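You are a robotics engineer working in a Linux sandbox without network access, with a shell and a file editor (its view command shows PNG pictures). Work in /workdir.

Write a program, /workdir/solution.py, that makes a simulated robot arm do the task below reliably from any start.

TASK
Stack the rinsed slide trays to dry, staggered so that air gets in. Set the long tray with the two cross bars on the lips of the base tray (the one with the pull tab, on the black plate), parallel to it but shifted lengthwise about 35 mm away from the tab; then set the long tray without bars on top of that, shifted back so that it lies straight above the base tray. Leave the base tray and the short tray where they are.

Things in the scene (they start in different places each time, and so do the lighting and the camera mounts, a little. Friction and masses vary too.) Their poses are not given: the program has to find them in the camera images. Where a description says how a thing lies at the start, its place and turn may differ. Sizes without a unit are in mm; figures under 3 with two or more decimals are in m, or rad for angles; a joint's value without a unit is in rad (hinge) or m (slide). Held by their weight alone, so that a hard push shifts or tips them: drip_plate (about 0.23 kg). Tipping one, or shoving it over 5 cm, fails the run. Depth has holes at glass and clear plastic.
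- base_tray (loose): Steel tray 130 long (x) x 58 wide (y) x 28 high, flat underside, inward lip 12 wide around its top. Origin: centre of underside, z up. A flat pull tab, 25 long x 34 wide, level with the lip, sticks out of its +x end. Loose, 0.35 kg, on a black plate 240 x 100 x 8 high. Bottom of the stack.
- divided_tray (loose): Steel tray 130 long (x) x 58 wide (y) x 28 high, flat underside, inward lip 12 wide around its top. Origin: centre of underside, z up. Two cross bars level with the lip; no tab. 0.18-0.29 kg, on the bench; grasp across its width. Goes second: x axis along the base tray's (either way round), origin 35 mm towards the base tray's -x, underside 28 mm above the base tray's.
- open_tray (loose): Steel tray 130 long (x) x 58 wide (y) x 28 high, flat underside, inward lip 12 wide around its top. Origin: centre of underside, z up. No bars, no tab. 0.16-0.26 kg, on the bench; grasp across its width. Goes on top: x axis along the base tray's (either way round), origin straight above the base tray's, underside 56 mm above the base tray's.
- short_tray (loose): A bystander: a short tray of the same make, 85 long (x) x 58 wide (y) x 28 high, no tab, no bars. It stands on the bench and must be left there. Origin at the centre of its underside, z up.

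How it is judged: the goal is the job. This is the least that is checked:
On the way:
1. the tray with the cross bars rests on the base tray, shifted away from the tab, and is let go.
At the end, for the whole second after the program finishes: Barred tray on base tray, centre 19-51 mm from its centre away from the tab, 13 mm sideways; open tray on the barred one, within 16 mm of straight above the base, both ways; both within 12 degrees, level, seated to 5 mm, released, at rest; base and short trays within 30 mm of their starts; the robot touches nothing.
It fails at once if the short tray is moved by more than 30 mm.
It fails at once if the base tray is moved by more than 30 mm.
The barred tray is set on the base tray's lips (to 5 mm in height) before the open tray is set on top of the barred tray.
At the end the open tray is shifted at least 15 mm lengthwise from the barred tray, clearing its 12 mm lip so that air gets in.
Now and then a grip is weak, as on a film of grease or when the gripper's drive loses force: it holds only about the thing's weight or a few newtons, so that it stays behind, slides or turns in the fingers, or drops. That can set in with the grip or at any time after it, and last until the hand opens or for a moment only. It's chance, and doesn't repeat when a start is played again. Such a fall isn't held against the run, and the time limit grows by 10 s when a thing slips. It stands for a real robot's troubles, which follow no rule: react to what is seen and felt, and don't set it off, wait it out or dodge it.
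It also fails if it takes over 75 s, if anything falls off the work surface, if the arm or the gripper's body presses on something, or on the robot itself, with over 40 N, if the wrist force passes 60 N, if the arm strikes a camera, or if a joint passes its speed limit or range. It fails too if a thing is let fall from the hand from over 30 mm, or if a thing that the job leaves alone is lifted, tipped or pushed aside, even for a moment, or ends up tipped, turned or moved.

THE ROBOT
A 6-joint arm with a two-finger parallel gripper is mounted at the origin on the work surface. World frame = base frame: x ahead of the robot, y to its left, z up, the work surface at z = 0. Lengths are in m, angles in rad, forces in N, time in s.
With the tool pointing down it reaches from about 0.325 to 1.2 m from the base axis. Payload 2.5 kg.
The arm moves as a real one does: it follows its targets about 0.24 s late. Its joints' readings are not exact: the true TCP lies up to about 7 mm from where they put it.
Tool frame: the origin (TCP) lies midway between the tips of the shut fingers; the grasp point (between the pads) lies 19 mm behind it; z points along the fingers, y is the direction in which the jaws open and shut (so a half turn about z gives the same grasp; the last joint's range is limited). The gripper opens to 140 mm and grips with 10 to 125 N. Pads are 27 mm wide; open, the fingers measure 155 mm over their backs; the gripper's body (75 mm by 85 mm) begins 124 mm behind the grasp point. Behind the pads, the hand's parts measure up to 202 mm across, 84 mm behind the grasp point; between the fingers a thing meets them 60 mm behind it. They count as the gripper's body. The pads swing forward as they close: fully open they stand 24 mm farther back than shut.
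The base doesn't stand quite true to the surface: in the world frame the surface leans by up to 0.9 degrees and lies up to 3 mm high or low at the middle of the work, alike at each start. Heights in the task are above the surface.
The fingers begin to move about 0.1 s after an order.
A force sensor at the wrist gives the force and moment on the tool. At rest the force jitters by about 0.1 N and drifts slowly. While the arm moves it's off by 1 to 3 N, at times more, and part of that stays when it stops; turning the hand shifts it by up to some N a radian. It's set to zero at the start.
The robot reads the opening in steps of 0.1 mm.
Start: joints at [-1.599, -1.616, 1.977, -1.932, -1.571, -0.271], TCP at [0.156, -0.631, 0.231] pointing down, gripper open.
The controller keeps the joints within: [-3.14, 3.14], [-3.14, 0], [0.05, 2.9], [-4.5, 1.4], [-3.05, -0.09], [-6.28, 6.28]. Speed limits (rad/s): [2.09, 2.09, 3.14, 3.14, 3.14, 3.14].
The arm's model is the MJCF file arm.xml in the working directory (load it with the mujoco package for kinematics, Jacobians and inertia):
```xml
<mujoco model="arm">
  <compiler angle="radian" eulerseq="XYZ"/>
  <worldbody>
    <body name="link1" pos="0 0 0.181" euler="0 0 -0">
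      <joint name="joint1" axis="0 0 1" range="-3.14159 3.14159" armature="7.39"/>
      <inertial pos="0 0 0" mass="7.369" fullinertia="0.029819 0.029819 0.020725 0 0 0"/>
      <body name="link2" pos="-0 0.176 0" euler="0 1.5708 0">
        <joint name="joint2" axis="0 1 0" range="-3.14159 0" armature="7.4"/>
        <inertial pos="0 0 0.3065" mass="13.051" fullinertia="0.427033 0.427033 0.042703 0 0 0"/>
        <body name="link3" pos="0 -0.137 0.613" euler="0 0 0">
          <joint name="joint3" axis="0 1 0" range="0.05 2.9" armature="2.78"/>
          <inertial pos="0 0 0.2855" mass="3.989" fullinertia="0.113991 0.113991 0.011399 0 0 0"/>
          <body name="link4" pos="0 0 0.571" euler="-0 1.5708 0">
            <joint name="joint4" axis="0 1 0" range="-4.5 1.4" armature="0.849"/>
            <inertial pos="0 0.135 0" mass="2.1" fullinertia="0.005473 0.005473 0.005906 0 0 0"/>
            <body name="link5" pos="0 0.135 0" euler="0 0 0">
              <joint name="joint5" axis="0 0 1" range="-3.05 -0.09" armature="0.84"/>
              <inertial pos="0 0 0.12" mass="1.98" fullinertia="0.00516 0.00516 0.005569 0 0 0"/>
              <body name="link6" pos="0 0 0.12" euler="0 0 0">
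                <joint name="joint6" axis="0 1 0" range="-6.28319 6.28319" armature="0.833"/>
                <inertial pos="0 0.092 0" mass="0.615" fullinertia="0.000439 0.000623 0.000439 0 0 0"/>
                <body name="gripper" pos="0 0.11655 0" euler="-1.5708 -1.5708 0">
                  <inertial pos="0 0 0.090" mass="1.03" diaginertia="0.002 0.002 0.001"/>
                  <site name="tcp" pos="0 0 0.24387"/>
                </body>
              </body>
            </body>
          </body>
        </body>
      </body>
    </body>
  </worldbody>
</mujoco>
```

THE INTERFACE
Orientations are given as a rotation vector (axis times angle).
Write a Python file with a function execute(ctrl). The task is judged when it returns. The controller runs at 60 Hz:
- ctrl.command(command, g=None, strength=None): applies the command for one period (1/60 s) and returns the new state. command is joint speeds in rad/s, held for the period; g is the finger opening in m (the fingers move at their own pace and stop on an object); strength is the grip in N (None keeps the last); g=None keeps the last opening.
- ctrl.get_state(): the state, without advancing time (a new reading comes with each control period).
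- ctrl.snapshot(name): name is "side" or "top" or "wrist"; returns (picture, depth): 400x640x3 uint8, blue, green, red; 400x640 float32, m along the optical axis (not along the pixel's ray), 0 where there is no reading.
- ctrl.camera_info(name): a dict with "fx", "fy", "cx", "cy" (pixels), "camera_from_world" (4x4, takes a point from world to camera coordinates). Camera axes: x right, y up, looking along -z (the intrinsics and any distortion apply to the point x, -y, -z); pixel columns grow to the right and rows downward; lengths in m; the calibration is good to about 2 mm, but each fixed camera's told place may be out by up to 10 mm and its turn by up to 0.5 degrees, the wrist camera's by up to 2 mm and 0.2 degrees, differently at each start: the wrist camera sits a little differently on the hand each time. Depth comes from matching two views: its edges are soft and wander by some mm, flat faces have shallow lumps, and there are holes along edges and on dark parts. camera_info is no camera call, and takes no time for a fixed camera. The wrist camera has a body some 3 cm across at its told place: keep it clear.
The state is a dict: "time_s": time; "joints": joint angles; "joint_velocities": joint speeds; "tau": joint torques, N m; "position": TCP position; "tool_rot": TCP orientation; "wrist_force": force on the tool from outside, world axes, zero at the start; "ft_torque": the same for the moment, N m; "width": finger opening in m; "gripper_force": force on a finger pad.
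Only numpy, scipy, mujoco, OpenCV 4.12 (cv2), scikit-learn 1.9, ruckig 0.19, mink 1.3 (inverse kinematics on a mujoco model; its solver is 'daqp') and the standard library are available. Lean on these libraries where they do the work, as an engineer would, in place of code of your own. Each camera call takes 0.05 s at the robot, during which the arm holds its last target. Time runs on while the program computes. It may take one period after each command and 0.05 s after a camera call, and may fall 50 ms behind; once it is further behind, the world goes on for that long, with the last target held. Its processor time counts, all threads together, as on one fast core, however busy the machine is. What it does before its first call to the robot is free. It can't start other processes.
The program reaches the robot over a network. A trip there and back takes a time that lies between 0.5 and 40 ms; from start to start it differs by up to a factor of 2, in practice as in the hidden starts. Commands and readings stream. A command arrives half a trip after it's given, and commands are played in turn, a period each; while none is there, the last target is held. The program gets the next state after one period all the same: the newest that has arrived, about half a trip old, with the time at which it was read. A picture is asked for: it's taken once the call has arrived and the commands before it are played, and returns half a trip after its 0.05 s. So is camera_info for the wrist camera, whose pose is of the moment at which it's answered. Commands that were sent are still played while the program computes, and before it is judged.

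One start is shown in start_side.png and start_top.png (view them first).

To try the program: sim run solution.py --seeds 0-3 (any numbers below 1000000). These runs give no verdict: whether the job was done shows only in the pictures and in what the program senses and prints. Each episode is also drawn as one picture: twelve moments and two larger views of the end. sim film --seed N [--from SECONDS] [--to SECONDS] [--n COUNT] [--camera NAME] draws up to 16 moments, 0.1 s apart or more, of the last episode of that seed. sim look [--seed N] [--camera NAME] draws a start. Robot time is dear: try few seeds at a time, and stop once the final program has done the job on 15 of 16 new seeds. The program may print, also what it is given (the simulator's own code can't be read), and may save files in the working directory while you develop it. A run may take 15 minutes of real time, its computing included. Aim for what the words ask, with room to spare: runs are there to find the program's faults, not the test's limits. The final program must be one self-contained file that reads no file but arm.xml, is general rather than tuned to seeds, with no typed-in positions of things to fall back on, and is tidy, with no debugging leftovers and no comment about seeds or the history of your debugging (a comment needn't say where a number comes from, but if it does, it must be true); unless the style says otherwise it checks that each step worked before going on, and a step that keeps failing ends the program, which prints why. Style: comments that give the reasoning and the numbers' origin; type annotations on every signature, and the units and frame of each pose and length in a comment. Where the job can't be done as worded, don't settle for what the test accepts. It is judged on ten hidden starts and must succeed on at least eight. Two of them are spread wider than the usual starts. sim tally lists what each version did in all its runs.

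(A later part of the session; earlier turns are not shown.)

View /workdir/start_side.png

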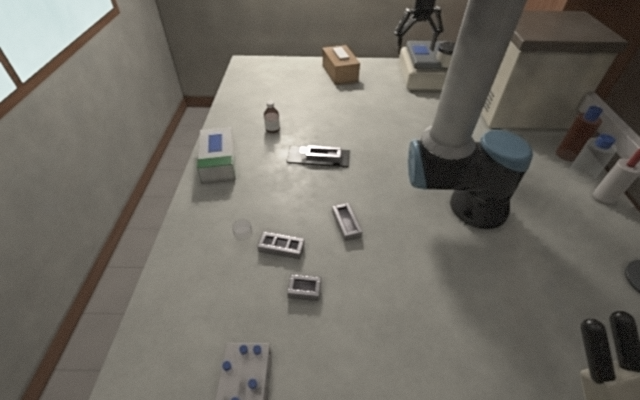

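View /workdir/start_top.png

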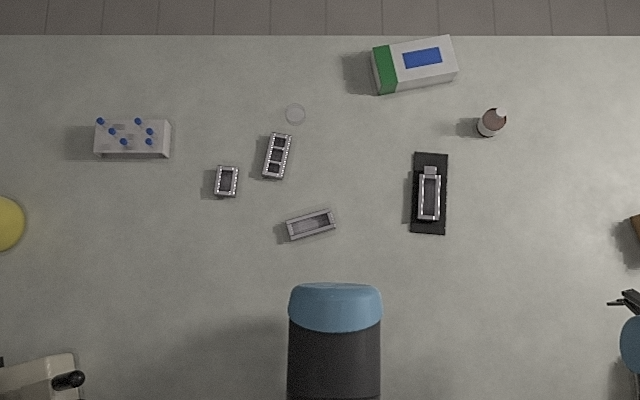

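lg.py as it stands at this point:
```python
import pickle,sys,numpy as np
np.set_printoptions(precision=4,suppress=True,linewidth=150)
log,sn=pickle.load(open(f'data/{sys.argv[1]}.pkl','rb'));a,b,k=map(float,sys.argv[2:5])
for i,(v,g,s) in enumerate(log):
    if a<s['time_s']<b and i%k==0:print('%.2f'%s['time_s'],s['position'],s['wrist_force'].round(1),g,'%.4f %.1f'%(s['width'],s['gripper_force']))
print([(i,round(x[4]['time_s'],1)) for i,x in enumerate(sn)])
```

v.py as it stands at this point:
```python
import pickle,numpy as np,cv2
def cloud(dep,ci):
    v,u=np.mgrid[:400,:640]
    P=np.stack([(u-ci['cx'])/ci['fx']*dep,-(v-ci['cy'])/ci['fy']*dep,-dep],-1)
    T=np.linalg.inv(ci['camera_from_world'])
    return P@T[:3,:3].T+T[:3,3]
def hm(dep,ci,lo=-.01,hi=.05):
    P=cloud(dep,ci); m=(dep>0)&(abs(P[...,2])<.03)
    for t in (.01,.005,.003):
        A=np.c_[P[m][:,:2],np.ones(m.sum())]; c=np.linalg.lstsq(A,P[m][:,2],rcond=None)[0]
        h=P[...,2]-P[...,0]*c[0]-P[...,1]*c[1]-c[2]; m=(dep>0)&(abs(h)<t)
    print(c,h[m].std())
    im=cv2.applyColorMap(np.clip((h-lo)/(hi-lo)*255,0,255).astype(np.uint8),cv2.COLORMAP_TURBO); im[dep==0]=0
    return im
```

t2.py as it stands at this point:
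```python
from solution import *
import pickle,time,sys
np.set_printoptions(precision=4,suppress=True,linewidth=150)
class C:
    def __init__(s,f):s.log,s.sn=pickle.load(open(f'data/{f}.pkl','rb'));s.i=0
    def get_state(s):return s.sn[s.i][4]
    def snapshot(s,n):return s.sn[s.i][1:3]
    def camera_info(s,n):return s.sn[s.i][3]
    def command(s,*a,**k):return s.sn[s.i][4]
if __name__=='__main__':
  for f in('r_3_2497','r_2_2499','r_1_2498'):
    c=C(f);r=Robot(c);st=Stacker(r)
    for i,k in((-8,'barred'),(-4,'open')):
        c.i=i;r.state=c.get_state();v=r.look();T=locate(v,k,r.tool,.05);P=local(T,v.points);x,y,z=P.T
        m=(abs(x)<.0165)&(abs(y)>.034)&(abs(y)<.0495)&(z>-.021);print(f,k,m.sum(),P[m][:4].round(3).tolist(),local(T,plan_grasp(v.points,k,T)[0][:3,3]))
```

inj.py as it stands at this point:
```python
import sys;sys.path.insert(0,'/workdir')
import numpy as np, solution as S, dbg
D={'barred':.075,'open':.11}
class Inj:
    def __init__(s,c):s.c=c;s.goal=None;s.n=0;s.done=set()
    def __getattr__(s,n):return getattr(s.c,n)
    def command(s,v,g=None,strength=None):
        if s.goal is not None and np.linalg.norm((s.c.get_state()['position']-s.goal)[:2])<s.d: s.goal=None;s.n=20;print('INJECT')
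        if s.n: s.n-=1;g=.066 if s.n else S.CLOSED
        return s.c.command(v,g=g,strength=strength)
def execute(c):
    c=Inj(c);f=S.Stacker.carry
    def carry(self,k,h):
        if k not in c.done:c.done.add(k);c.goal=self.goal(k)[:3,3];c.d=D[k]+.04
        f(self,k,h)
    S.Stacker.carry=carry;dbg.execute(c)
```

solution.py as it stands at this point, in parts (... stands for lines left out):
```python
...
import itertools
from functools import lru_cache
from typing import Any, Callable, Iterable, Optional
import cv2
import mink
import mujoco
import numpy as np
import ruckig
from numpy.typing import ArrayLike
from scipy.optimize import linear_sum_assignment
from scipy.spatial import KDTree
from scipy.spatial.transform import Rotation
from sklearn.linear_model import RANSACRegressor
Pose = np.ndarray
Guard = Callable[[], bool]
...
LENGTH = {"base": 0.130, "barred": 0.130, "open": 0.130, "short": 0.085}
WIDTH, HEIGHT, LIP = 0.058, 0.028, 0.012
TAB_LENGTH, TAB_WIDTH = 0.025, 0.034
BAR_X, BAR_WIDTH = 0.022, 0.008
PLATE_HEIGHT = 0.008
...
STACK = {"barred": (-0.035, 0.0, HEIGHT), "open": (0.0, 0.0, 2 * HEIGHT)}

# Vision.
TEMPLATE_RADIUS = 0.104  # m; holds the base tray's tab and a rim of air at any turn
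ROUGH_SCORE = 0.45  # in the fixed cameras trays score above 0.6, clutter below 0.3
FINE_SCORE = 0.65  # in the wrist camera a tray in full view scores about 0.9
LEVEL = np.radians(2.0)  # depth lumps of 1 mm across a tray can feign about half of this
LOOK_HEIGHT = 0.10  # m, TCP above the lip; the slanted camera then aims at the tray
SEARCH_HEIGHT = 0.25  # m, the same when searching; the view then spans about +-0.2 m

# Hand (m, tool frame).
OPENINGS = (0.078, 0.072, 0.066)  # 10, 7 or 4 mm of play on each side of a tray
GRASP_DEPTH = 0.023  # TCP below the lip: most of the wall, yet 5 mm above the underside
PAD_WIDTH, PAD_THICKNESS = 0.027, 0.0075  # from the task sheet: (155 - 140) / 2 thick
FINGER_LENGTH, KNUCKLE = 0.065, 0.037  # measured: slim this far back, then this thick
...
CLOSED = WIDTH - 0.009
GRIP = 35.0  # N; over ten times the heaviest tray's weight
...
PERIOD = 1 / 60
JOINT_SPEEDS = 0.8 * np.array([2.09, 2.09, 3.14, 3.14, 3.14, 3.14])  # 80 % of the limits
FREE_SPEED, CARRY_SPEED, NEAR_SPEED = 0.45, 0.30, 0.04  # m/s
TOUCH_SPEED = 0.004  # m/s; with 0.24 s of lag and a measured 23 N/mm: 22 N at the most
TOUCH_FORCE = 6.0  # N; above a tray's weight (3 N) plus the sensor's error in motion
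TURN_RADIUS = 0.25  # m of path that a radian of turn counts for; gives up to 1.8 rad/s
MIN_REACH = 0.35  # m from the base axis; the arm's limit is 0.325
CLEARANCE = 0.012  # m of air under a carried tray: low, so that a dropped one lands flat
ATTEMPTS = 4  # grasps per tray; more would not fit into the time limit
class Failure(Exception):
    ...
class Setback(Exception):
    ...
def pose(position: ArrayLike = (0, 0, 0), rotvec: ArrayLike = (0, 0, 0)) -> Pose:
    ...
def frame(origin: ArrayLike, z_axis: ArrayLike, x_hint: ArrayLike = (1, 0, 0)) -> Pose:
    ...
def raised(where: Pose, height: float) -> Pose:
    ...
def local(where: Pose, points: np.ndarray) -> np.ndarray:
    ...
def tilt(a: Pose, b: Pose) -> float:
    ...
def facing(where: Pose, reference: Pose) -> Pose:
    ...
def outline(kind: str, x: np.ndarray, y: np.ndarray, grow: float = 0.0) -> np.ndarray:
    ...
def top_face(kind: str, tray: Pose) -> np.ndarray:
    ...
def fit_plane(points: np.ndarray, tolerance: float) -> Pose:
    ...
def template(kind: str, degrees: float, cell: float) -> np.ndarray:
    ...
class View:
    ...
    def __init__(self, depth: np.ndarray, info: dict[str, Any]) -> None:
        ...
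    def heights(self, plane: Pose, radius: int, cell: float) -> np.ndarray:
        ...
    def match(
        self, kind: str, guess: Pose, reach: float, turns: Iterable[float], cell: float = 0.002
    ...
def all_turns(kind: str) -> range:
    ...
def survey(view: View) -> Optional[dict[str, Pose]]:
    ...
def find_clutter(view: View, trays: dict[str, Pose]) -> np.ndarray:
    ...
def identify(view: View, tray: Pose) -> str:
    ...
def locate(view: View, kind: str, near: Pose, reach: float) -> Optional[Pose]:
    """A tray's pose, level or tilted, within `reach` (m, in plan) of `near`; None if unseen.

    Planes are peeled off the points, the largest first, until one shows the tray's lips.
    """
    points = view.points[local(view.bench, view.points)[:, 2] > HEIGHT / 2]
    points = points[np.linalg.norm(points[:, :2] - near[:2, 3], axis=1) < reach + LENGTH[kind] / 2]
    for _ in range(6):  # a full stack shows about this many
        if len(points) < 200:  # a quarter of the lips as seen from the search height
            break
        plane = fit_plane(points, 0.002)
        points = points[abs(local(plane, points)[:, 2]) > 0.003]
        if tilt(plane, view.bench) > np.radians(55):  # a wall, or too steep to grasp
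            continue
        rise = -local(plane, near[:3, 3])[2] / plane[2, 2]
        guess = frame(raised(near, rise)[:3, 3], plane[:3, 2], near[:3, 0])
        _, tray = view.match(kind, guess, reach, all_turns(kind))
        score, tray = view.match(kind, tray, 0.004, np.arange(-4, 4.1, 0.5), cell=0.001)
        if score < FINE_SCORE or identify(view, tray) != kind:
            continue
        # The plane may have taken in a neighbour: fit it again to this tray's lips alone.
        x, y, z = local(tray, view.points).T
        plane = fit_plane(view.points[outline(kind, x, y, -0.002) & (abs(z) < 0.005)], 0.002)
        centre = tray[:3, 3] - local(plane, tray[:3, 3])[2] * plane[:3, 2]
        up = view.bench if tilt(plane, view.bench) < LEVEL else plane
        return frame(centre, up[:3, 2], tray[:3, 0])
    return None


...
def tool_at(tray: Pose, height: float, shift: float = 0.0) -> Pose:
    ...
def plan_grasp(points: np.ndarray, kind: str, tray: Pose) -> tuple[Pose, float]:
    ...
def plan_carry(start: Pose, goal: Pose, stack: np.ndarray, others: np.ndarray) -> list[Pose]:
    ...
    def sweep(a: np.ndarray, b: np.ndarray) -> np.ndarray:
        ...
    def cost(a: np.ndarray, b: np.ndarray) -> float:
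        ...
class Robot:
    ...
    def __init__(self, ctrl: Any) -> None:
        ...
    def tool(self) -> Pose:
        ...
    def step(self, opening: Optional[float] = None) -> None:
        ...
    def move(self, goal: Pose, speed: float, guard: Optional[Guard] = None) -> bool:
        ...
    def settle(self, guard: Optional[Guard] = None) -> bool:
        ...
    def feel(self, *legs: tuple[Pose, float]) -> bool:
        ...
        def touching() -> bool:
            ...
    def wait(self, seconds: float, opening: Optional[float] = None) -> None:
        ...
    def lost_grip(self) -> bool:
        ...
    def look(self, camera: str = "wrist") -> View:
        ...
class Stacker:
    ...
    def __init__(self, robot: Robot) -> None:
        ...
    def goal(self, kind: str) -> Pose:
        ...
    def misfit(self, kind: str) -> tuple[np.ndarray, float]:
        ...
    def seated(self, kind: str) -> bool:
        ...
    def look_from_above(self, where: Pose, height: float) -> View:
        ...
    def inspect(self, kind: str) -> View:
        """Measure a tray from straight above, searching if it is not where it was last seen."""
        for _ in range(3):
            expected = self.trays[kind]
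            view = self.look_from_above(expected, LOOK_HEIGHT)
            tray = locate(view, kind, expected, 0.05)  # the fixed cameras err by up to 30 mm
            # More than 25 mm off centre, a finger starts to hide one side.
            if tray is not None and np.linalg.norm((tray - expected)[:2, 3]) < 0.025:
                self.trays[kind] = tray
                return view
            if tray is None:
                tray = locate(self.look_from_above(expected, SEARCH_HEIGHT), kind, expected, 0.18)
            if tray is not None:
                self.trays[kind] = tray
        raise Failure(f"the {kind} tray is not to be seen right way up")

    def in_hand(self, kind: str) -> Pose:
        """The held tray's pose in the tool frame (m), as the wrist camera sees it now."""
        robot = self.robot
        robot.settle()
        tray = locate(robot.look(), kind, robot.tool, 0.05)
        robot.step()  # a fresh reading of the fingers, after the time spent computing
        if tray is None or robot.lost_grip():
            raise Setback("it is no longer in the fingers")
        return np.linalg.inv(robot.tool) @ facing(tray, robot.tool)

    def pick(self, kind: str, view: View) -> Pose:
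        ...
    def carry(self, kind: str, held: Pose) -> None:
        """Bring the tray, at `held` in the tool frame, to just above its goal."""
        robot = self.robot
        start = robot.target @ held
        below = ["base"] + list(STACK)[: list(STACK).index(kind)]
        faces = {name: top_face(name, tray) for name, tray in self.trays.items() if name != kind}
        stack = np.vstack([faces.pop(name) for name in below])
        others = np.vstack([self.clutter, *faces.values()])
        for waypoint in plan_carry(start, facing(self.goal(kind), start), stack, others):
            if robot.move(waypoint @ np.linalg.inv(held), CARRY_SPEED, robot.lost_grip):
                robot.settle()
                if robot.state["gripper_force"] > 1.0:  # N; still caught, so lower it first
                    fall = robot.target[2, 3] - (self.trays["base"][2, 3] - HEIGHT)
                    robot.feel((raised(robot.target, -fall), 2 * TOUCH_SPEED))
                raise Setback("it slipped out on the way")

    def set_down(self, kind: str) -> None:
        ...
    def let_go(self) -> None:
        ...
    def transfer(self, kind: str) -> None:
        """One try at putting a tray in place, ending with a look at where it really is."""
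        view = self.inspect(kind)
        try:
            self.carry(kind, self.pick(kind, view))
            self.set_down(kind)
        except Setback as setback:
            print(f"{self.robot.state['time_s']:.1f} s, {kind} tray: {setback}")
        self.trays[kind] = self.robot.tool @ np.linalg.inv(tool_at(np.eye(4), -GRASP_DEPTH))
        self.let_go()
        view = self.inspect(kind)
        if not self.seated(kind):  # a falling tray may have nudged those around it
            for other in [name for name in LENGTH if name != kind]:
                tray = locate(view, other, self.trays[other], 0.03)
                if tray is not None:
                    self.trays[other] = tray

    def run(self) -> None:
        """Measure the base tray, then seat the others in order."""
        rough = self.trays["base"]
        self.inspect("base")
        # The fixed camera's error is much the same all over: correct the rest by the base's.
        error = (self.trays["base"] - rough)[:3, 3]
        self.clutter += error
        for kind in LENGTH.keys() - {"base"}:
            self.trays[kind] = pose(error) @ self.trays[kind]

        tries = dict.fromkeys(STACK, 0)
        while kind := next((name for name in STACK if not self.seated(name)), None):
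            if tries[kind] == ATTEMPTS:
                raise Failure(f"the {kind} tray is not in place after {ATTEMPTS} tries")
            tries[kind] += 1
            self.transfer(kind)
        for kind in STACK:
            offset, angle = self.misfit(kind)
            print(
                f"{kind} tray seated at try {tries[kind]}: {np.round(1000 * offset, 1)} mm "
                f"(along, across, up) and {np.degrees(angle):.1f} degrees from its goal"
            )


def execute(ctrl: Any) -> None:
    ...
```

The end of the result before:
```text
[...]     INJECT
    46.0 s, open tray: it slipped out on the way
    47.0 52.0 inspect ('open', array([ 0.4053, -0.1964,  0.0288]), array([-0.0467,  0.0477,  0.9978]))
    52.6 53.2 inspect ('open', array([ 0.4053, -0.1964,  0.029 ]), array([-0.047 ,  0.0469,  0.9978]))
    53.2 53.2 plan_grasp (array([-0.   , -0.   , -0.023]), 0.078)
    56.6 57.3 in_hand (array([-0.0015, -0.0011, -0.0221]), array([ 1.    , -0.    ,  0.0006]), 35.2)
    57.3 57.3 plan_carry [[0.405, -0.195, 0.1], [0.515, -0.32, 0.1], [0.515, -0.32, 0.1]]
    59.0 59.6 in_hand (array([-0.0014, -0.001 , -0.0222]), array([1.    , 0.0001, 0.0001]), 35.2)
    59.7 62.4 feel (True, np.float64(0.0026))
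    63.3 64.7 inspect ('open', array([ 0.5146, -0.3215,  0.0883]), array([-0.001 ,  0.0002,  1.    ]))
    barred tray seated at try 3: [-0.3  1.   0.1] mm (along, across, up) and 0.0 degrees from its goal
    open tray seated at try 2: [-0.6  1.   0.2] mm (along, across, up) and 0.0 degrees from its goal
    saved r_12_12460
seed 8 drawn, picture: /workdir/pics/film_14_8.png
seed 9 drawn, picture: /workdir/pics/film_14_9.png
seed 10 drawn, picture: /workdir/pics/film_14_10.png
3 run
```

```bash
cd /workdir; python lg.py r_10_12461 39.3 43.6 5;python lg.py r_11_12462 14 16.2 5; python lg.py r_12_12460 60.8 63.4 6 | head -30; sim film --seed 8 --from 39.5 --to 45 --n 12 --camera wrist; python - <<'E'
from v import *
log,sn=pickle.load(open('data/r_10_12461.pkl','rb'))
cv2.imwrite('m.png',np.vstack([np.hstack([s[1],hm(s[2],s[3],-.01,.11)]) for s in sn[-2:]]))
for f in ('r_11_12462','r_12_12460'):
    log,sn=pickle.load(open(f'data/{f}.pkl','rb'));print(sorted({round(s['time_s'],1) for _,_,s in log if np.linalg.norm(s['wrist_force'])>15}))
E
```

View /workdir/m.png

```text
39.35 [ 0.4114 -0.2335  0.0804] [ 2.8 -0.  -0.5] 0.049 0.0564 35.7
39.43 [ 0.4317 -0.2358  0.0808] [ 3.6 -0.3 -3.2] 0.049 0.0564 35.7
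39.52 [ 0.4543 -0.2381  0.0811] [ 4.  -1.3 -3.4] 0.049 0.0564 35.7
39.60 [ 0.4782 -0.2404  0.0813] [ 1.9 -0.8  0.7] 0.049 0.0657 0.0
39.68 [ 0.5024 -0.2427  0.0814] [2.9 0.8 1.3] 0.049 0.0660 0.0
39.77 [ 0.5255 -0.2446  0.0813] [2.7 1.  0.5] 0.049 0.0660 0.0
39.85 [ 0.5451 -0.2461  0.0811] [3.7 1.2 0.1] 0.049 0.0660 0.0
39.93 [ 0.5594 -0.247   0.0806] [ 2.6  1.4 -1.7] 0.049 0.0544 35.2
40.02 [ 0.5684 -0.2474  0.0804] [ 3.8  0.7 -1.2] 0.049 0.0544 35.5
40.10 [ 0.5733 -0.2476  0.0802] [ 3.3 -0.  -1. ] 0.049 0.0544 35.8
40.18 [ 0.5757 -0.2477  0.0801] [ 2.8 -0.3 -0.5] 0.049 0.0544 36.1
40.27 [ 0.5769 -0.2478  0.08  ] [ 2.6 -0.3 -0.4] 0.049 0.0544 36.2
40.35 [ 0.5775 -0.2478  0.08  ] [ 2.4  0.3 -0.8] 0.049 0.0544 36.2
40.43 [ 0.5778 -0.2478  0.08  ] [ 2.5  0.1 -0.6] 0.049 0.0544 36.2
40.52 [ 0.5779 -0.2478  0.08  ] [ 2.5  0.  -0.6] 0.049 0.0544 36.2
40.60 [ 0.578  -0.2478  0.0797] [ 3.  -0.1 -0.3] 0.049 0.0544 36.3
40.68 [ 0.5781 -0.2478  0.0793] [ 3.1 -0.   0.2] 0.049 0.0544 36.3
40.77 [ 0.5781 -0.2478  0.0787] [ 3.1  0.2 -0.3] 0.049 0.0544 36.4
40.85 [ 0.5781 -0.2479  0.0781] [ 3.2 -0.2 -0. ] 0.049 0.0544 36.7
40.93 [ 0.5781 -0.2478  0.0775] [ 3.  -0.1 -0.1] 0.049 0.0544 36.7
41.02 [ 0.5781 -0.2479  0.0768] [3.1 0.3 0.1] 0.049 0.0544 36.7
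41.10 [ 0.5781 -0.2479  0.0762] [ 2.8 -0.1  0.7] 0.049 0.0544 36.8
41.18 [ 0.5781 -0.2479  0.0755] [2.5 0.  0.4] 0.049 0.0544 36.9
41.27 [ 0.5782 -0.2479  0.0749] [2.9 0.1 0.3] 0.049 0.0544 36.9
41.35 [ 0.5782 -0.2479  0.0742] [2.8 0.4 0.5] 0.049 0.0544 37.0
41.43 [ 0.5782 -0.2479  0.0736] [2.9 0.5 0.6] 0.049 0.0544 37.1
41.52 [ 0.5782 -0.2479  0.0729] [3.  0.1 0.9] 0.049 0.0544 37.1
41.60 [ 0.5782 -0.2479  0.0723] [ 3.  -0.2  1.4] 0.049 0.0544 37.2
41.68 [ 0.5782 -0.2479  0.0716] [3.  0.4 1.7] 0.049 0.0544 37.3
41.77 [ 0.5782 -0.2479  0.071 ] [2.7 0.7 1.9] 0.049 0.0544 37.3
41.85 [ 0.5782 -0.2479  0.0703] [ 3.3 -0.1  2.2] 0.049 0.0544 37.4
41.93 [ 0.5782 -0.248   0.0697] [3.2 0.  2.3] 0.049 0.0544 37.5
42.02 [ 0.5783 -0.248   0.069 ] [3.4 0.4 2.3] 0.049 0.0544 37.5
42.10 [ 0.5783 -0.248   0.0684] [ 3.  -0.   2.8] 0.049 0.0544 37.6
42.18 [ 0.5783 -0.248   0.0677] [2.5 0.3 3.3] 0.049 0.0544 37.7
42.27 [ 0.5783 -0.248   0.0671] [3.1 0.3 3.4] 0.049 0.0544 37.8
42.35 [ 0.5784 -0.248   0.0665] [ 3.  -0.1  4.2] 0.049 0.0544 37.9
42.43 [ 0.5784 -0.248   0.0658] [3.5 0.2 4.2] 0.049 0.0544 38.0
42.52 [ 0.5784 -0.2481  0.0652] [ 3.4 -0.2  4.5] 0.049 0.0544 38.2
42.60 [ 0.5784 -0.2481  0.0645] [3.7 0.1 4.3] 0.049 0.0544 38.3
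42.68 [ 0.5784 -0.2481  0.0639] [3.8 0.1 5. ] 0.049 0.0544 38.4
42.77 [ 0.5785 -0.2481  0.0632] [3.7 0.2 5.4] 0.049 0.0544 38.6
42.85 [ 0.5785 -0.2481  0.0627] [3.6 0.3 5.1] 0.049 0.0544 38.8
42.93 [ 0.5785 -0.2481  0.0629] [2.1 0.4 4.2] 0.049 0.0544 38.6
43.02 [ 0.5784 -0.2481  0.0631] [1.7 0.6 3.6] 0.049 0.0544 38.5
43.10 [ 0.5784 -0.2482  0.0633] [1.9 0.5 3.4] 0.078 0.0544 38.5
43.18 [ 0.5784 -0.2482  0.0634] [2.8 0.2 1. ] 0.078 0.0568 10.3
43.27 [ 0.5784 -0.2481  0.0633] [3.2 0.1 0.3] 0.078 0.0761 0.0
43.35 [ 0.5785 -0.2481  0.0634] [3.4 0.1 0.1] 0.078 0.0780 0.0
43.43 [ 0.5785 -0.2481  0.0634] [ 3.3 -0.   0.1] 0.078 0.0780 0.0
43.52 [ 0.5785 -0.2481  0.0634] [ 3.3 -0.1 -0. ] 0.078 0.0780 0.0
[(0, 0.1), (1, 3.2), (2, 5.2), (3, 9.1), (4, 14.5), (5, 16.4), (6, 18.1), (7, 19.2), (8, 23.2), (9, 25.1), (10, 29.6), (11, 32.0), (12, 35.9), (13, 45.2), (14, 47.1), (15, 49.1), (16, 51.1), (17, 53.2), (18, 55.2)]
14.02 [ 0.6737 -0.2294  0.0503] [-2.6 -0.7 -1.1] 0.049 0.0564 37.5
14.10 [ 0.6516 -0.2352  0.0504] [-2.5  1.  -1.9] 0.049 0.0564 37.5
14.18 [ 0.6283 -0.2412  0.0505] [-2.3 -0.9 -2.4] 0.049 0.0564 37.5
14.27 [ 0.6045 -0.2473  0.0506] [-3.2 -0.1 -3.3] 0.049 0.0564 37.5
14.35 [ 0.5806 -0.2534  0.0506] [-0.9 -0.8 -0.8] 0.049 0.0586 0.0
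14.43 [ 0.5578 -0.2591  0.0508] [-1.2 -1.5  0.6] 0.049 0.0660 0.0
14.52 [ 0.5381 -0.2639  0.0507] [-1.8 -0.6 -1.8] 0.049 0.0660 0.0
14.60 [ 0.5233 -0.2672  0.0506] [-2.2 -2.2  0.3] 0.049 0.0660 0.0
14.68 [ 0.5139 -0.2692  0.0504] [-1.9  2.5  3.3] 0.049 0.0602 2.2
14.77 [ 0.5093 -0.2707  0.0509] [ 0.  -1.3  6.6] 0.049 0.0558 36.5
14.85 [ 0.5067 -0.2713  0.0509] [ 0.1 -1.   7. ] 0.049 0.0558 36.5
14.93 [ 0.5054 -0.2715  0.0508] [ 0.4 -0.8  6.5] 0.049 0.0558 36.5
15.02 [ 0.5048 -0.2717  0.0508] [ 0.5 -0.4  6.8] 0.049 0.0558 36.5
15.10 [ 0.5045 -0.2717  0.0508] [ 0.2 -0.4  6.5] 0.049 0.0558 36.5
15.18 [ 0.5044 -0.2717  0.0508] [ 0.3 -0.7  6.8] 0.049 0.0558 36.5
15.27 [ 0.5043 -0.2717  0.0508] [ 0.4 -0.5  7.1] 0.049 0.0558 36.5
15.35 [ 0.5044 -0.2718  0.0508] [-2.2  1.6 13.7] 0.049 0.0558 37.0
15.43 [ 0.5044 -0.2719  0.0507] [-4.7  2.4 20.6] 0.049 0.0558 37.6
15.52 [ 0.5045 -0.272   0.0508] [-2.8  0.9 10.7] 0.049 0.0558 36.8
15.60 [ 0.5046 -0.2719  0.0509] [-1.1 -0.3  5.2] 0.049 0.0558 36.4
15.68 [ 0.5046 -0.272   0.0509] [-0.6 -0.9  2.5] 0.078 0.0558 36.2
15.77 [ 0.5046 -0.2719  0.0509] [-0.8 -1.3  1.7] 0.078 0.0558 36.1
15.85 [ 0.5044 -0.2718  0.0508] [-1.8 -1.1  0.2] 0.078 0.0740 0.0
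15.93 [ 0.5044 -0.2718  0.0508] [-1.6 -1.  -0. ] 0.078 0.0780 0.0
16.02 [ 0.5044 -0.2718  0.0508] [-1.7 -0.9  0.1] 0.078 0.0780 0.0
16.10 [ 0.5044 -0.2718  0.0508] [-1.7 -0.9 -0.3] 0.078 0.0780 0.0
16.18 [ 0.5044 -0.2718  0.0508] [-1.6 -1.1 -0.1] 0.078 0.0780 0.0
[(0, 0.1), (1, 3.6), (2, 6.2), (3, 10.0), (4, 17.8), (5, 18.9), (6, 20.2), (7, 24.0), (8, 25.7), (9, 30.1), (10, 32.5), (11, 36.3), (12, 43.2), (13, 45.1), (14, 46.9), (15, 48.1), (16, 51.8), (17, 54.0), (18, 58.9)]
60.84 [ 0.5151 -0.322   0.0679] [-0.1 -0.5 -1.8] 0.049 0.0565 35.2
60.94 [ 0.5151 -0.322   0.0675] [ 0.1 -0.5 -1.7] 0.049 0.0565 35.2
61.04 [ 0.5151 -0.322   0.0671] [-0.1 -0.7 -1.9] 0.049 0.0565 35.2
61.14 [ 0.5151 -0.322   0.0667] [-0.1 -0.4 -1.6] 0.049 0.0565 35.2
61.24 [ 0.5151 -0.322   0.0663] [ 0.2 -0.7 -1.6] 0.049 0.0565 35.2
61.34 [ 0.5151 -0.322   0.066 ] [ 0.2 -0.6 -1.8] 0.049 0.0565 35.2
61.44 [ 0.5151 -0.322   0.0655] [-0.  -0.6 -1.4] 0.049 0.0565 35.2
61.54 [ 0.5152 -0.3222  0.0654] [-0.8  0.1  3.6] 0.049 0.0565 35.7
61.64 [ 0.5153 -0.3222  0.0651] [-0.7 -0.3  3.5] 0.049 0.0565 36.0
61.74 [ 0.5154 -0.3223  0.0648] [-0.3 -0.7  3.8] 0.049 0.0565 36.3
61.84 [ 0.5154 -0.3223  0.0644] [ 0.2 -0.5  3.9] 0.049 0.0565 36.6
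61.94 [ 0.5154 -0.3224  0.064 ] [ 0.5 -0.7  3.9] 0.049 0.0565 36.9
62.04 [ 0.5154 -0.3224  0.0636] [ 0.1 -0.6  4.1] 0.049 0.0565 37.3
62.14 [ 0.5154 -0.3224  0.0632] [ 0.2 -0.5  3.9] 0.049 0.0565 37.7
62.24 [ 0.5154 -0.3224  0.0632] [ 0.4 -1.   0.8] 0.049 0.0565 37.4
62.34 [ 0.5153 -0.3223  0.0632] [ 0.1 -0.6 -1.2] 0.049 0.0565 37.3
62.44 [ 0.5153 -0.3222  0.0632] [-0.1 -0.8 -1.6] 0.078 0.0565 37.2
62.54 [ 0.5153 -0.3223  0.0633] [-0.3 -0.4  0.3] 0.078 0.0664 0.0
62.64 [ 0.5154 -0.3223  0.0635] [-0.1 -0.7  0.3] 0.078 0.0780 0.0
62.74 [ 0.5154 -0.3224  0.0635] [-0.1 -0.8  0.3] 0.078 0.0780 0.0
62.84 [ 0.5154 -0.3224  0.0635] [-0.1 -0.8  0.1] 0.078 0.0780 0.0
62.94 [ 0.5154 -0.3224  0.0635] [ 0.  -0.8 -0.2] 0.078 0.0780 0.0
63.04 [ 0.5153 -0.3223  0.065 ] [ 0.  -1.3 -1. ] 0.078 0.0780 0.0
63.14 [ 0.5152 -0.3222  0.0712] [-1.2 -0.8 -1.1] 0.078 0.0780 0.0
63.24 [ 0.5154 -0.3224  0.0819] [-0.4 -0.6  0.7] 0.078 0.0780 0.0
63.34 [ 0.5155 -0.3226  0.0923] [-1.2 -0.9  0.9] 0.078 0.0780 0.0
[(0, 0.1), (1, 3.2), (2, 5.3), (3, 9.2), (4, 11.6), (5, 12.6), (6, 16.5), (7, 22.6), (8, 23.8), (9, 24.7), (10, 28.5), (11, 30.2), (12, 35.1), (13, 37.8), (14, 41.6), (15, 48.2), (16, 50.1), (17, 51.9), (18, 53.1), (19, 57.0), (20, 59.4), (21, 64.5)]
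picture: /workdir/pics/part_1_8.png
[ 0.00063361 -0.00415907 -0.00301914] 0.0008399066014787317
[ 0.0006511  -0.00408517 -0.00228347] 0.0010203824216854828
[9.0, 14.7, 15.4, 15.5, 22.9, 35.3, 50.8]
[8.1, 15.4, 19.5, 20.1, 20.2, 20.3, 27.5, 40.5, 56.0]
```

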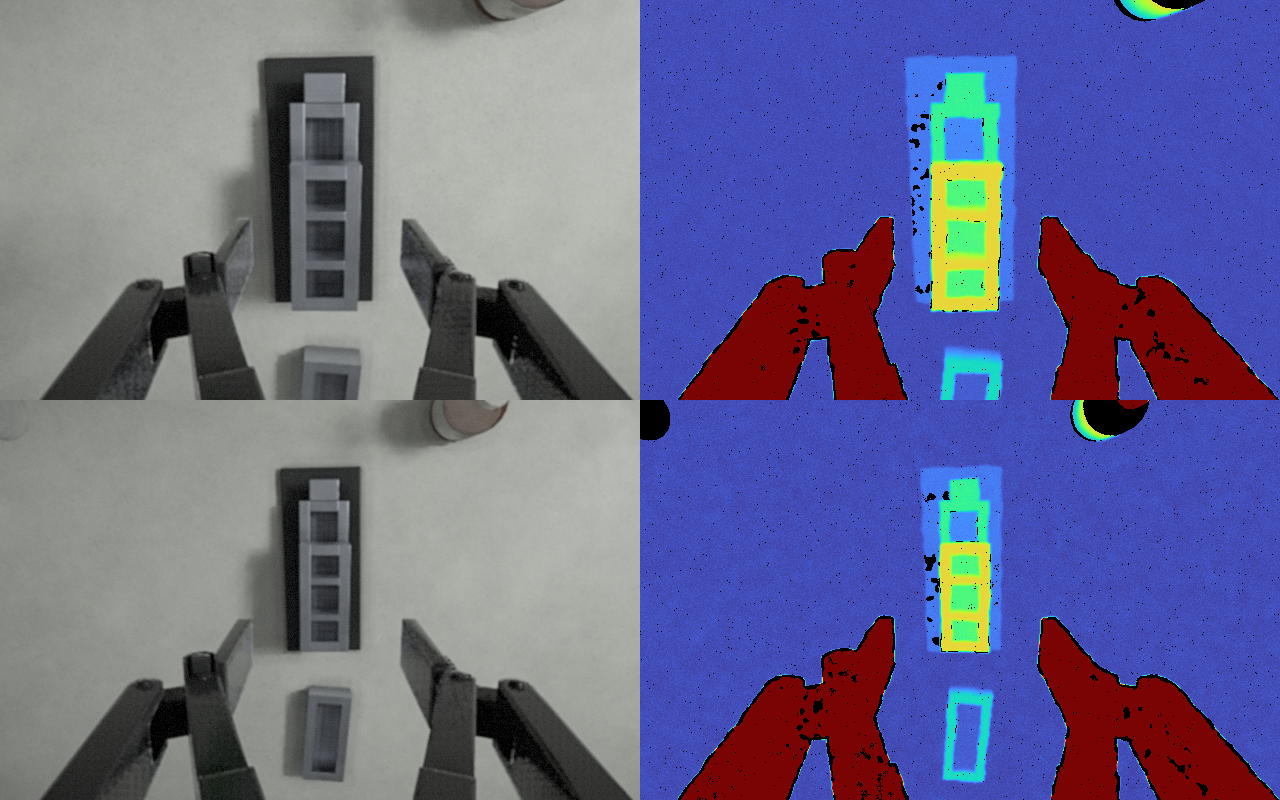

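```bash
cd /workdir; python - <<'E'
s=open('solution.py').read()
def rep(a,b):
    global s
    assert s.count(a)==1,a
    s=s.replace(a,b)
rep('''SEARCH_HEIGHT = 0.25  # m, the same when searching; the view then spans about +-0.2 m''',
'''SEARCHES = ((0.25, 0.18), (0.40, 0.28), (0.40, 0.28))  # m, (TCP height, reach) of each search''')
rep('''        for _ in range(3):
            expected''','''        for height, reach in SEARCHES:
            expected''')
rep("self.look_from_above(expected, SEARCH_HEIGHT), kind, expected, 0.18)","self.look_from_above(expected, height), kind, expected, reach)")
rep("# a quarter of the lips as seen from the search height","# half of the lips as seen from the highest search")
rep("locate(view, kind, expected, 0.05)  # the fixed cameras err by up to 30 mm","locate(view, kind, expected, 0.07)  # m; covers a fixed camera's error or a skid")
rep('''        for waypoint in plan_carry(start, facing(self.goal(kind), start), stack, others):
            if robot.move(waypoint @ np.linalg.inv(held), CARRY_SPEED, robot.lost_grip):
''','''
        def lost() -> bool:
            """Track the tray, so that a search starts where it left the hand."""
            self.trays[kind] = robot.tool @ held
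            return robot.lost_grip()

        for waypoint in plan_carry(start, facing(self.goal(kind), start), stack, others):
            if robot.move(waypoint @ np.linalg.inv(held), CARRY_SPEED, lost):
''')
rep('''        below = ["base"] + list(STACK)[: list(STACK).index(kind)]
''','')
rep("for name in below])","for name in BELOW[kind]])")
rep('''
# Vision.''','''BELOW = {"barred": ("base",), "open": ("base", "barred")}

# Vision.''')
rep('''            raise Setback("it is no longer in the fingers")
''','''            raise Setback("it is no longer in the fingers")
        self.trays[kind] = tray
''')
a=s.index("        self.trays[kind] = self.robot.tool @ np.linalg.inv(tool_at");b=s.index("    def run(")
s=s[:a]+'''        self.let_go()
        self.inspect(kind)
        # A tray that fell within two lengths of the stack may have knocked it askew.
        if not self.seated(kind) and np.linalg.norm(self.misfit(kind)[0]) < 2 * LENGTH[kind]:
            support = BELOW[kind][-1]
            # The fallen tray may be leaning on the stack, so look from a little higher.
            view = self.look_from_above(self.trays[support], LOOK_HEIGHT + HEIGHT)
            tray = locate(view, support, self.trays[support], LENGTH[support])
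            if tray is not None:  # otherwise it lies hidden under the fallen tray
                self.trays[support] = tray

    def check_stagger(self) -> None:
        """From above the full stack, measure the barred tray by its end that sticks out."""
        view = self.robot.look()
        score, tray = view.match("barred", self.trays["barred"], 0.03, (0,), cell=0.001)
        self.trays["barred"] = tray
        # The exposed quarter of the tray earns about a quarter of the full score.
        if score < 0.12 or not self.seated("barred"):
            raise Failure("the barred tray has shifted under the open tray")

'''+s[b:]
rep('''            self.transfer(kind)
''','''            self.transfer(kind)
        self.check_stagger()
''')
open('solution.py','w').write(s)
E
python - <<'E'
import sys,glob;sys.path.insert(0,'/workdir')
from t2 import *
for f in sorted(glob.glob('data/r_*')):
    c=C(f[5:-4]);r=Robot(c)
    if len(c.sn)<10:continue
    st=Stacker(r);c.i=1;r.state=c.get_state();st.trays['base']=locate(r.look(),'base',st.trays['base'],.07)
    c.i=-1;r.state=c.get_state();sc,T=r.look().match('barred',st.goal('barred'),.03,(0,),.001);print(f,round(sc,2),local(st.goal('barred'),T[:3,3]))
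E
sed "s/D={.*/D={'barred':.065,'open':.065}/" inj.py > inj2.py
(sim run inj.py --seeds 8; sim run inj2.py --seeds 2-3) > o.txt; grep -v -E "feel \(False" o.txt
```

```text
data/r_10_12461.pkl 0.85 [-0.009 -0.004  0.   ]
data/r_11_12462.pkl 0.29 [-0.003 -0.004 -0.   ]
data/r_12_12460.pkl 0.26 [-0.     0.002 -0.   ]
data/r_1_2498.pkl 0.26 [-0.    -0.002  0.   ]
data/r_2_2499.pkl 0.26 [0.    0.003 0.   ]
data/r_3_2497.pkl 0.27 [ 0.001 -0.002 -0.   ]
data/r_4_5689.pkl 0.21 [-0.001 -0.003 -0.   ]
data/r_5_5688.pkl 0.21 [-0.002 -0.002 -0.   ]
data/r_6_5687.pkl 0.21 [-0.001 -0.002 -0.   ]
data/r_7_5690.pkl 0.22 [-0.001 -0.003  0.   ]
data/r_8_7430.pkl 0.21 [-0.    -0.002 -0.   ]
data/r_9_7433.pkl 0.25 [ 0.    -0.001 -0.   ]
seed 8: stopped at 74.60 s: the force at the wrist passed 60 N (74.6 s, 4.67 s of it while the program computed)
  peaks (forces smoothed over 0.04 s; joint_speed as a share of its limit): {'wrist_N': 62.87, 'joint_speed': 0.53}
  printed:
    0.9 3.4 inspect ('base', array([ 0.5773, -0.2477,  0.0341]), array([-0.0009,  0.004 ,  1.    ]))
    3.4 5.3 inspect ('barred', array([0.477 , 0.0557, 0.028 ]), array([-0.0045,  0.0025,  1.    ]))
    5.3 5.3 plan_grasp (array([ 0.   ,  0.   , -0.023]), 0.078)
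    8.6 9.2 in_hand (array([-0.0008,  0.    , -0.0222]), array([1.    , 0.    , 0.0028]), 35.8)
    9.2 9.3 plan_carry [[0.476, 0.056, 0.047], [0.369, -0.234, 0.074], [0.542, -0.245, 0.074], [0.542, -0.245, 0.074]]
    INJECT
    12.4 s, barred tray: it slipped out on the way
    13.3 15.9 inspect ('barred', array([ 0.4374, -0.2474,  0.0327]), array([-0.1068,  0.0101,  0.9942]))
    17.4 18.9 inspect ('barred', array([ 0.4384, -0.2478,  0.0329]), array([-0.1059,  0.0098,  0.9943]))
    18.9 18.9 plan_grasp (array([ 0.   , -0.   , -0.023]), 0.078)
    22.2 22.8 in_hand (array([-0.0007,  0.0005, -0.0219]), array([ 1.    , -0.    ,  0.0013]), 35.2)
    22.8 22.9 plan_carry [[0.438, -0.248, 0.074], [0.544, -0.246, 0.074], [0.544, -0.246, 0.074]]
    24.2 24.7 in_hand (array([-0.0013,  0.0001, -0.022 ]), array([1.    , 0.0009, 0.0015]), 35.2)
    24.9 27.1 feel (True, np.float64(0.0044))
    28.0 29.4 inspect ('barred', array([ 0.5443, -0.2476,  0.0621]), array([-0.0004,  0.004 ,  1.    ]))
    29.4 31.8 inspect ('open', array([0.4736, 0.2501, 0.0295]), array([-0.0074,  0.    ,  1.    ]))
    31.8 31.8 plan_grasp (array([-0.   ,  0.   , -0.023]), 0.078)
    35.1 35.7 in_hand (array([-0.0009, -0.0002, -0.0221]), array([ 1.,  0., -0.]), 35.7)
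    35.7 35.7 plan_carry [[0.473, 0.251, 0.049], [0.355, -0.131, 0.049], [0.377, -0.233, 0.102], [0.579, -0.249, 0.102], [0.579, -0.249, 0.102]]
    INJECT
    40.1 43.5 feel (True, np.float64(0.0509))
    43.5 s, open tray: it slipped out on the way
    44.4 53.9 inspect ('open', array([ 0.3196, -0.2339,  0.0252]), array([0.0028, 0.0027, 1.    ]))
    53.9 54.6 inspect ('open', array([ 0.3187, -0.2328,  0.0254]), array([0.0029, 0.0028, 1.    ]))
    54.6 54.6 plan_grasp (array([ 0.   ,  0.   , -0.023]), 0.078)
    58.0 58.6 in_hand (array([ 0.002 ,  0.0001, -0.0221]), array([1.    , 0.0001, 0.0004]), 36.7)
    58.6 58.6 plan_carry [[0.321, -0.233, 0.102], [0.579, -0.249, 0.102], [0.579, -0.249, 0.102]]
    60.6 61.2 in_hand (array([ 0.0017,  0.0001, -0.0221]), array([ 1.    , -0.    ,  0.0004]), 36.6)
    64.2 s, open tray: no firm contact with the stack was felt
    65.1 66.5 inspect ('open', array([ 0.5795, -0.2496,  0.0624]), array([-0.0009,  0.0042,  1.    ]))
    67.6 69.0 inspect ('barred', array([ 0.4545, -0.2414,  0.0335]), array([0.0007, 0.0036, 1.    ]))
    69.0 69.0 plan_grasp (array([-0.   , -0.   , -0.023]), 0.078)
    72.3 72.8 in_hand (array([ 0.    ,  0.0001, -0.0223]), array([ 1.    , -0.    , -0.0007]), 36.1)
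    72.8 72.8 plan_carry [[0.455, -0.241, 0.103], [0.544, -0.246, 0.103], [0.544, -0.246, 0.074]]
    saved r_13_17299
seed 8 drawn, picture: /workdir/pics/film_15_8.png
1 run
seed 2: ran (55.82 s, 6.88 s of it while the program computed)
  peaks (forces smoothed over 0.04 s; joint_speed as a share of its limit): {'wrist_N': 20.31, 'joint_speed': 0.37}
  printed:
    1.1 3.7 inspect ('base', array([ 0.6088, -0.26  ,  0.033 ]), array([-0.0019,  0.0041,  1.    ]))
    3.7 6.0 inspect ('barred', array([0.5303, 0.2336, 0.0283]), array([-0.0104,  0.0021,  0.9999]))
    6.0 6.0 plan_grasp (array([-0.   , -0.   , -0.023]), 0.078)
    9.3 9.8 in_hand (array([ 0.0002,  0.0012, -0.0222]), array([ 1.    , -0.0087, -0.0003]), 36.7)
    9.8 9.9 plan_carry [[0.531, 0.233, 0.048], [0.332, 0.135, 0.048], [0.412, -0.243, 0.073], [0.644, -0.263, 0.073], [0.644, -0.263, 0.073]]
    INJECT
    14.7 15.2 feel (True, np.float64(0.0466))
    15.2 s, barred tray: it slipped out on the way
    16.1 18.5 inspect ('barred', array([ 0.612 , -0.2625,  0.0608]), array([-0.0017,  0.0041,  1.    ]))
    19.7 20.6 inspect ('barred', array([ 0.612 , -0.2625,  0.0608]), array([-0.0021,  0.0042,  1.    ]))
    20.6 20.6 plan_grasp (array([-0.   , -0.   , -0.023]), 0.078)
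    23.9 24.4 in_hand (array([ 0.0001,  0.0011, -0.0223]), array([ 1.    , -0.    ,  0.0002]), 37.4)
    24.4 24.4 plan_carry [[0.612, -0.264, 0.08], [0.644, -0.263, 0.08], [0.644, -0.263, 0.073]]
    25.4 25.9 in_hand (array([ 0.0009,  0.0011, -0.0226]), array([ 1.    , -0.0001, -0.0004]), 37.4)
    26.1 28.1 feel (True, np.float64(0.0049))
    29.1 30.4 inspect ('barred', array([ 0.6431, -0.2648,  0.0611]), array([-0.002 ,  0.0041,  1.    ]))
    30.4 33.0 inspect ('open', array([0.6189, 0.3384, 0.0295]), array([-0.0088,  0.0003,  1.    ]))
    33.0 33.0 plan_grasp (array([ 0.   ,  0.   , -0.023]), 0.078)
    36.2 36.8 in_hand (array([-0.0008,  0.0009, -0.0222]), array([ 1.    ,  0.0087, -0.0004]), 36.1)
    36.8 36.8 plan_carry [[0.618, 0.338, 0.049], [0.683, -0.031, 0.101], [0.609, -0.26, 0.101], [0.609, -0.26, 0.101]]
    INJECT
    40.4 s, open tray: it slipped out on the way
    Stopped: the open tray is not to be seen right way up
    saved r_15_18917
seed 3: ran (53.8 s, 6.37 s of it while the program computed)
  peaks (forces smoothed over 0.04 s; joint_speed as a share of its limit): {'wrist_N': 19.16, 'joint_speed': 0.75}
  printed:
    0.8 3.3 inspect ('base', array([ 0.4067, -0.212 ,  0.0335]), array([-0.0029,  0.0013,  1.    ]))
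    3.3 5.3 inspect ('barred', array([0.4522, 0.0674, 0.0278]), array([-0.0075,  0.0031,  1.    ]))
    5.3 5.3 plan_grasp (array([-0.   , -0.   , -0.023]), 0.078)
    8.6 9.2 in_hand (array([ 0.0008,  0.0011, -0.0224]), array([ 1.    , -0.0087,  0.0007]), 35.8)
    9.2 9.2 plan_carry [[0.452, 0.069, 0.047], [0.661, -0.105, 0.047], [0.59, -0.14, 0.074], [0.374, -0.225, 0.074], [0.374, -0.225, 0.073]]
    INJECT
    13.3 13.8 feel (True, np.float64(0.0463))
    13.8 s, barred tray: it slipped out on the way
    14.7 16.1 inspect ('barred', array([ 0.4084, -0.2149,  0.0618]), array([-0.0029,  0.0015,  1.    ]))
    17.5 18.1 inspect ('barred', array([ 0.4074, -0.2153,  0.0615]), array([-0.0027,  0.0013,  1.    ]))
    18.1 18.1 plan_grasp (array([ 0.   , -0.   , -0.023]), 0.078)
    21.4 22.0 in_hand (array([-0.0011,  0.0009, -0.0224]), array([ 1.    , -0.0087, -0.0001]), 36.9)
    22.0 22.1 plan_carry [[0.408, -0.214, 0.081], [0.374, -0.225, 0.081], [0.374, -0.225, 0.073]]
    23.1 23.7 in_hand (array([-0.0011,  0.001 , -0.0227]), array([ 1.    , -0.0087, -0.0008]), 36.9)
    23.9 26.0 feel (True, np.float64(0.0048))
    26.9 28.3 inspect ('barred', array([ 0.3733, -0.2258,  0.0613]), array([-0.0019,  0.0011,  1.    ]))
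    28.3 30.9 inspect ('open', array([0.4485, 0.3818, 0.0302]), array([-0.012 , -0.0003,  0.9999]))
    30.9 30.9 plan_grasp (array([ 0.   ,  0.   , -0.023]), 0.078)
    34.2 34.7 in_hand (array([ 0.0018,  0.0003, -0.0223]), array([ 1.    , -0.    ,  0.0002]), 37.0)
    34.7 34.8 plan_carry [[0.448, 0.383, 0.05], [0.357, 0.226, 0.101], [0.407, -0.212, 0.101], [0.407, -0.212, 0.102]]
    INJECT
    38.5 s, open tray: it slipped out on the way
    Stopped: the open tray is not to be seen right way up
    saved r_14_18915
seed 2 drawn, picture: /workdir/pics/film_17_2.png
seed 3 drawn, picture: /workdir/pics/film_17_3.png
2 run
```

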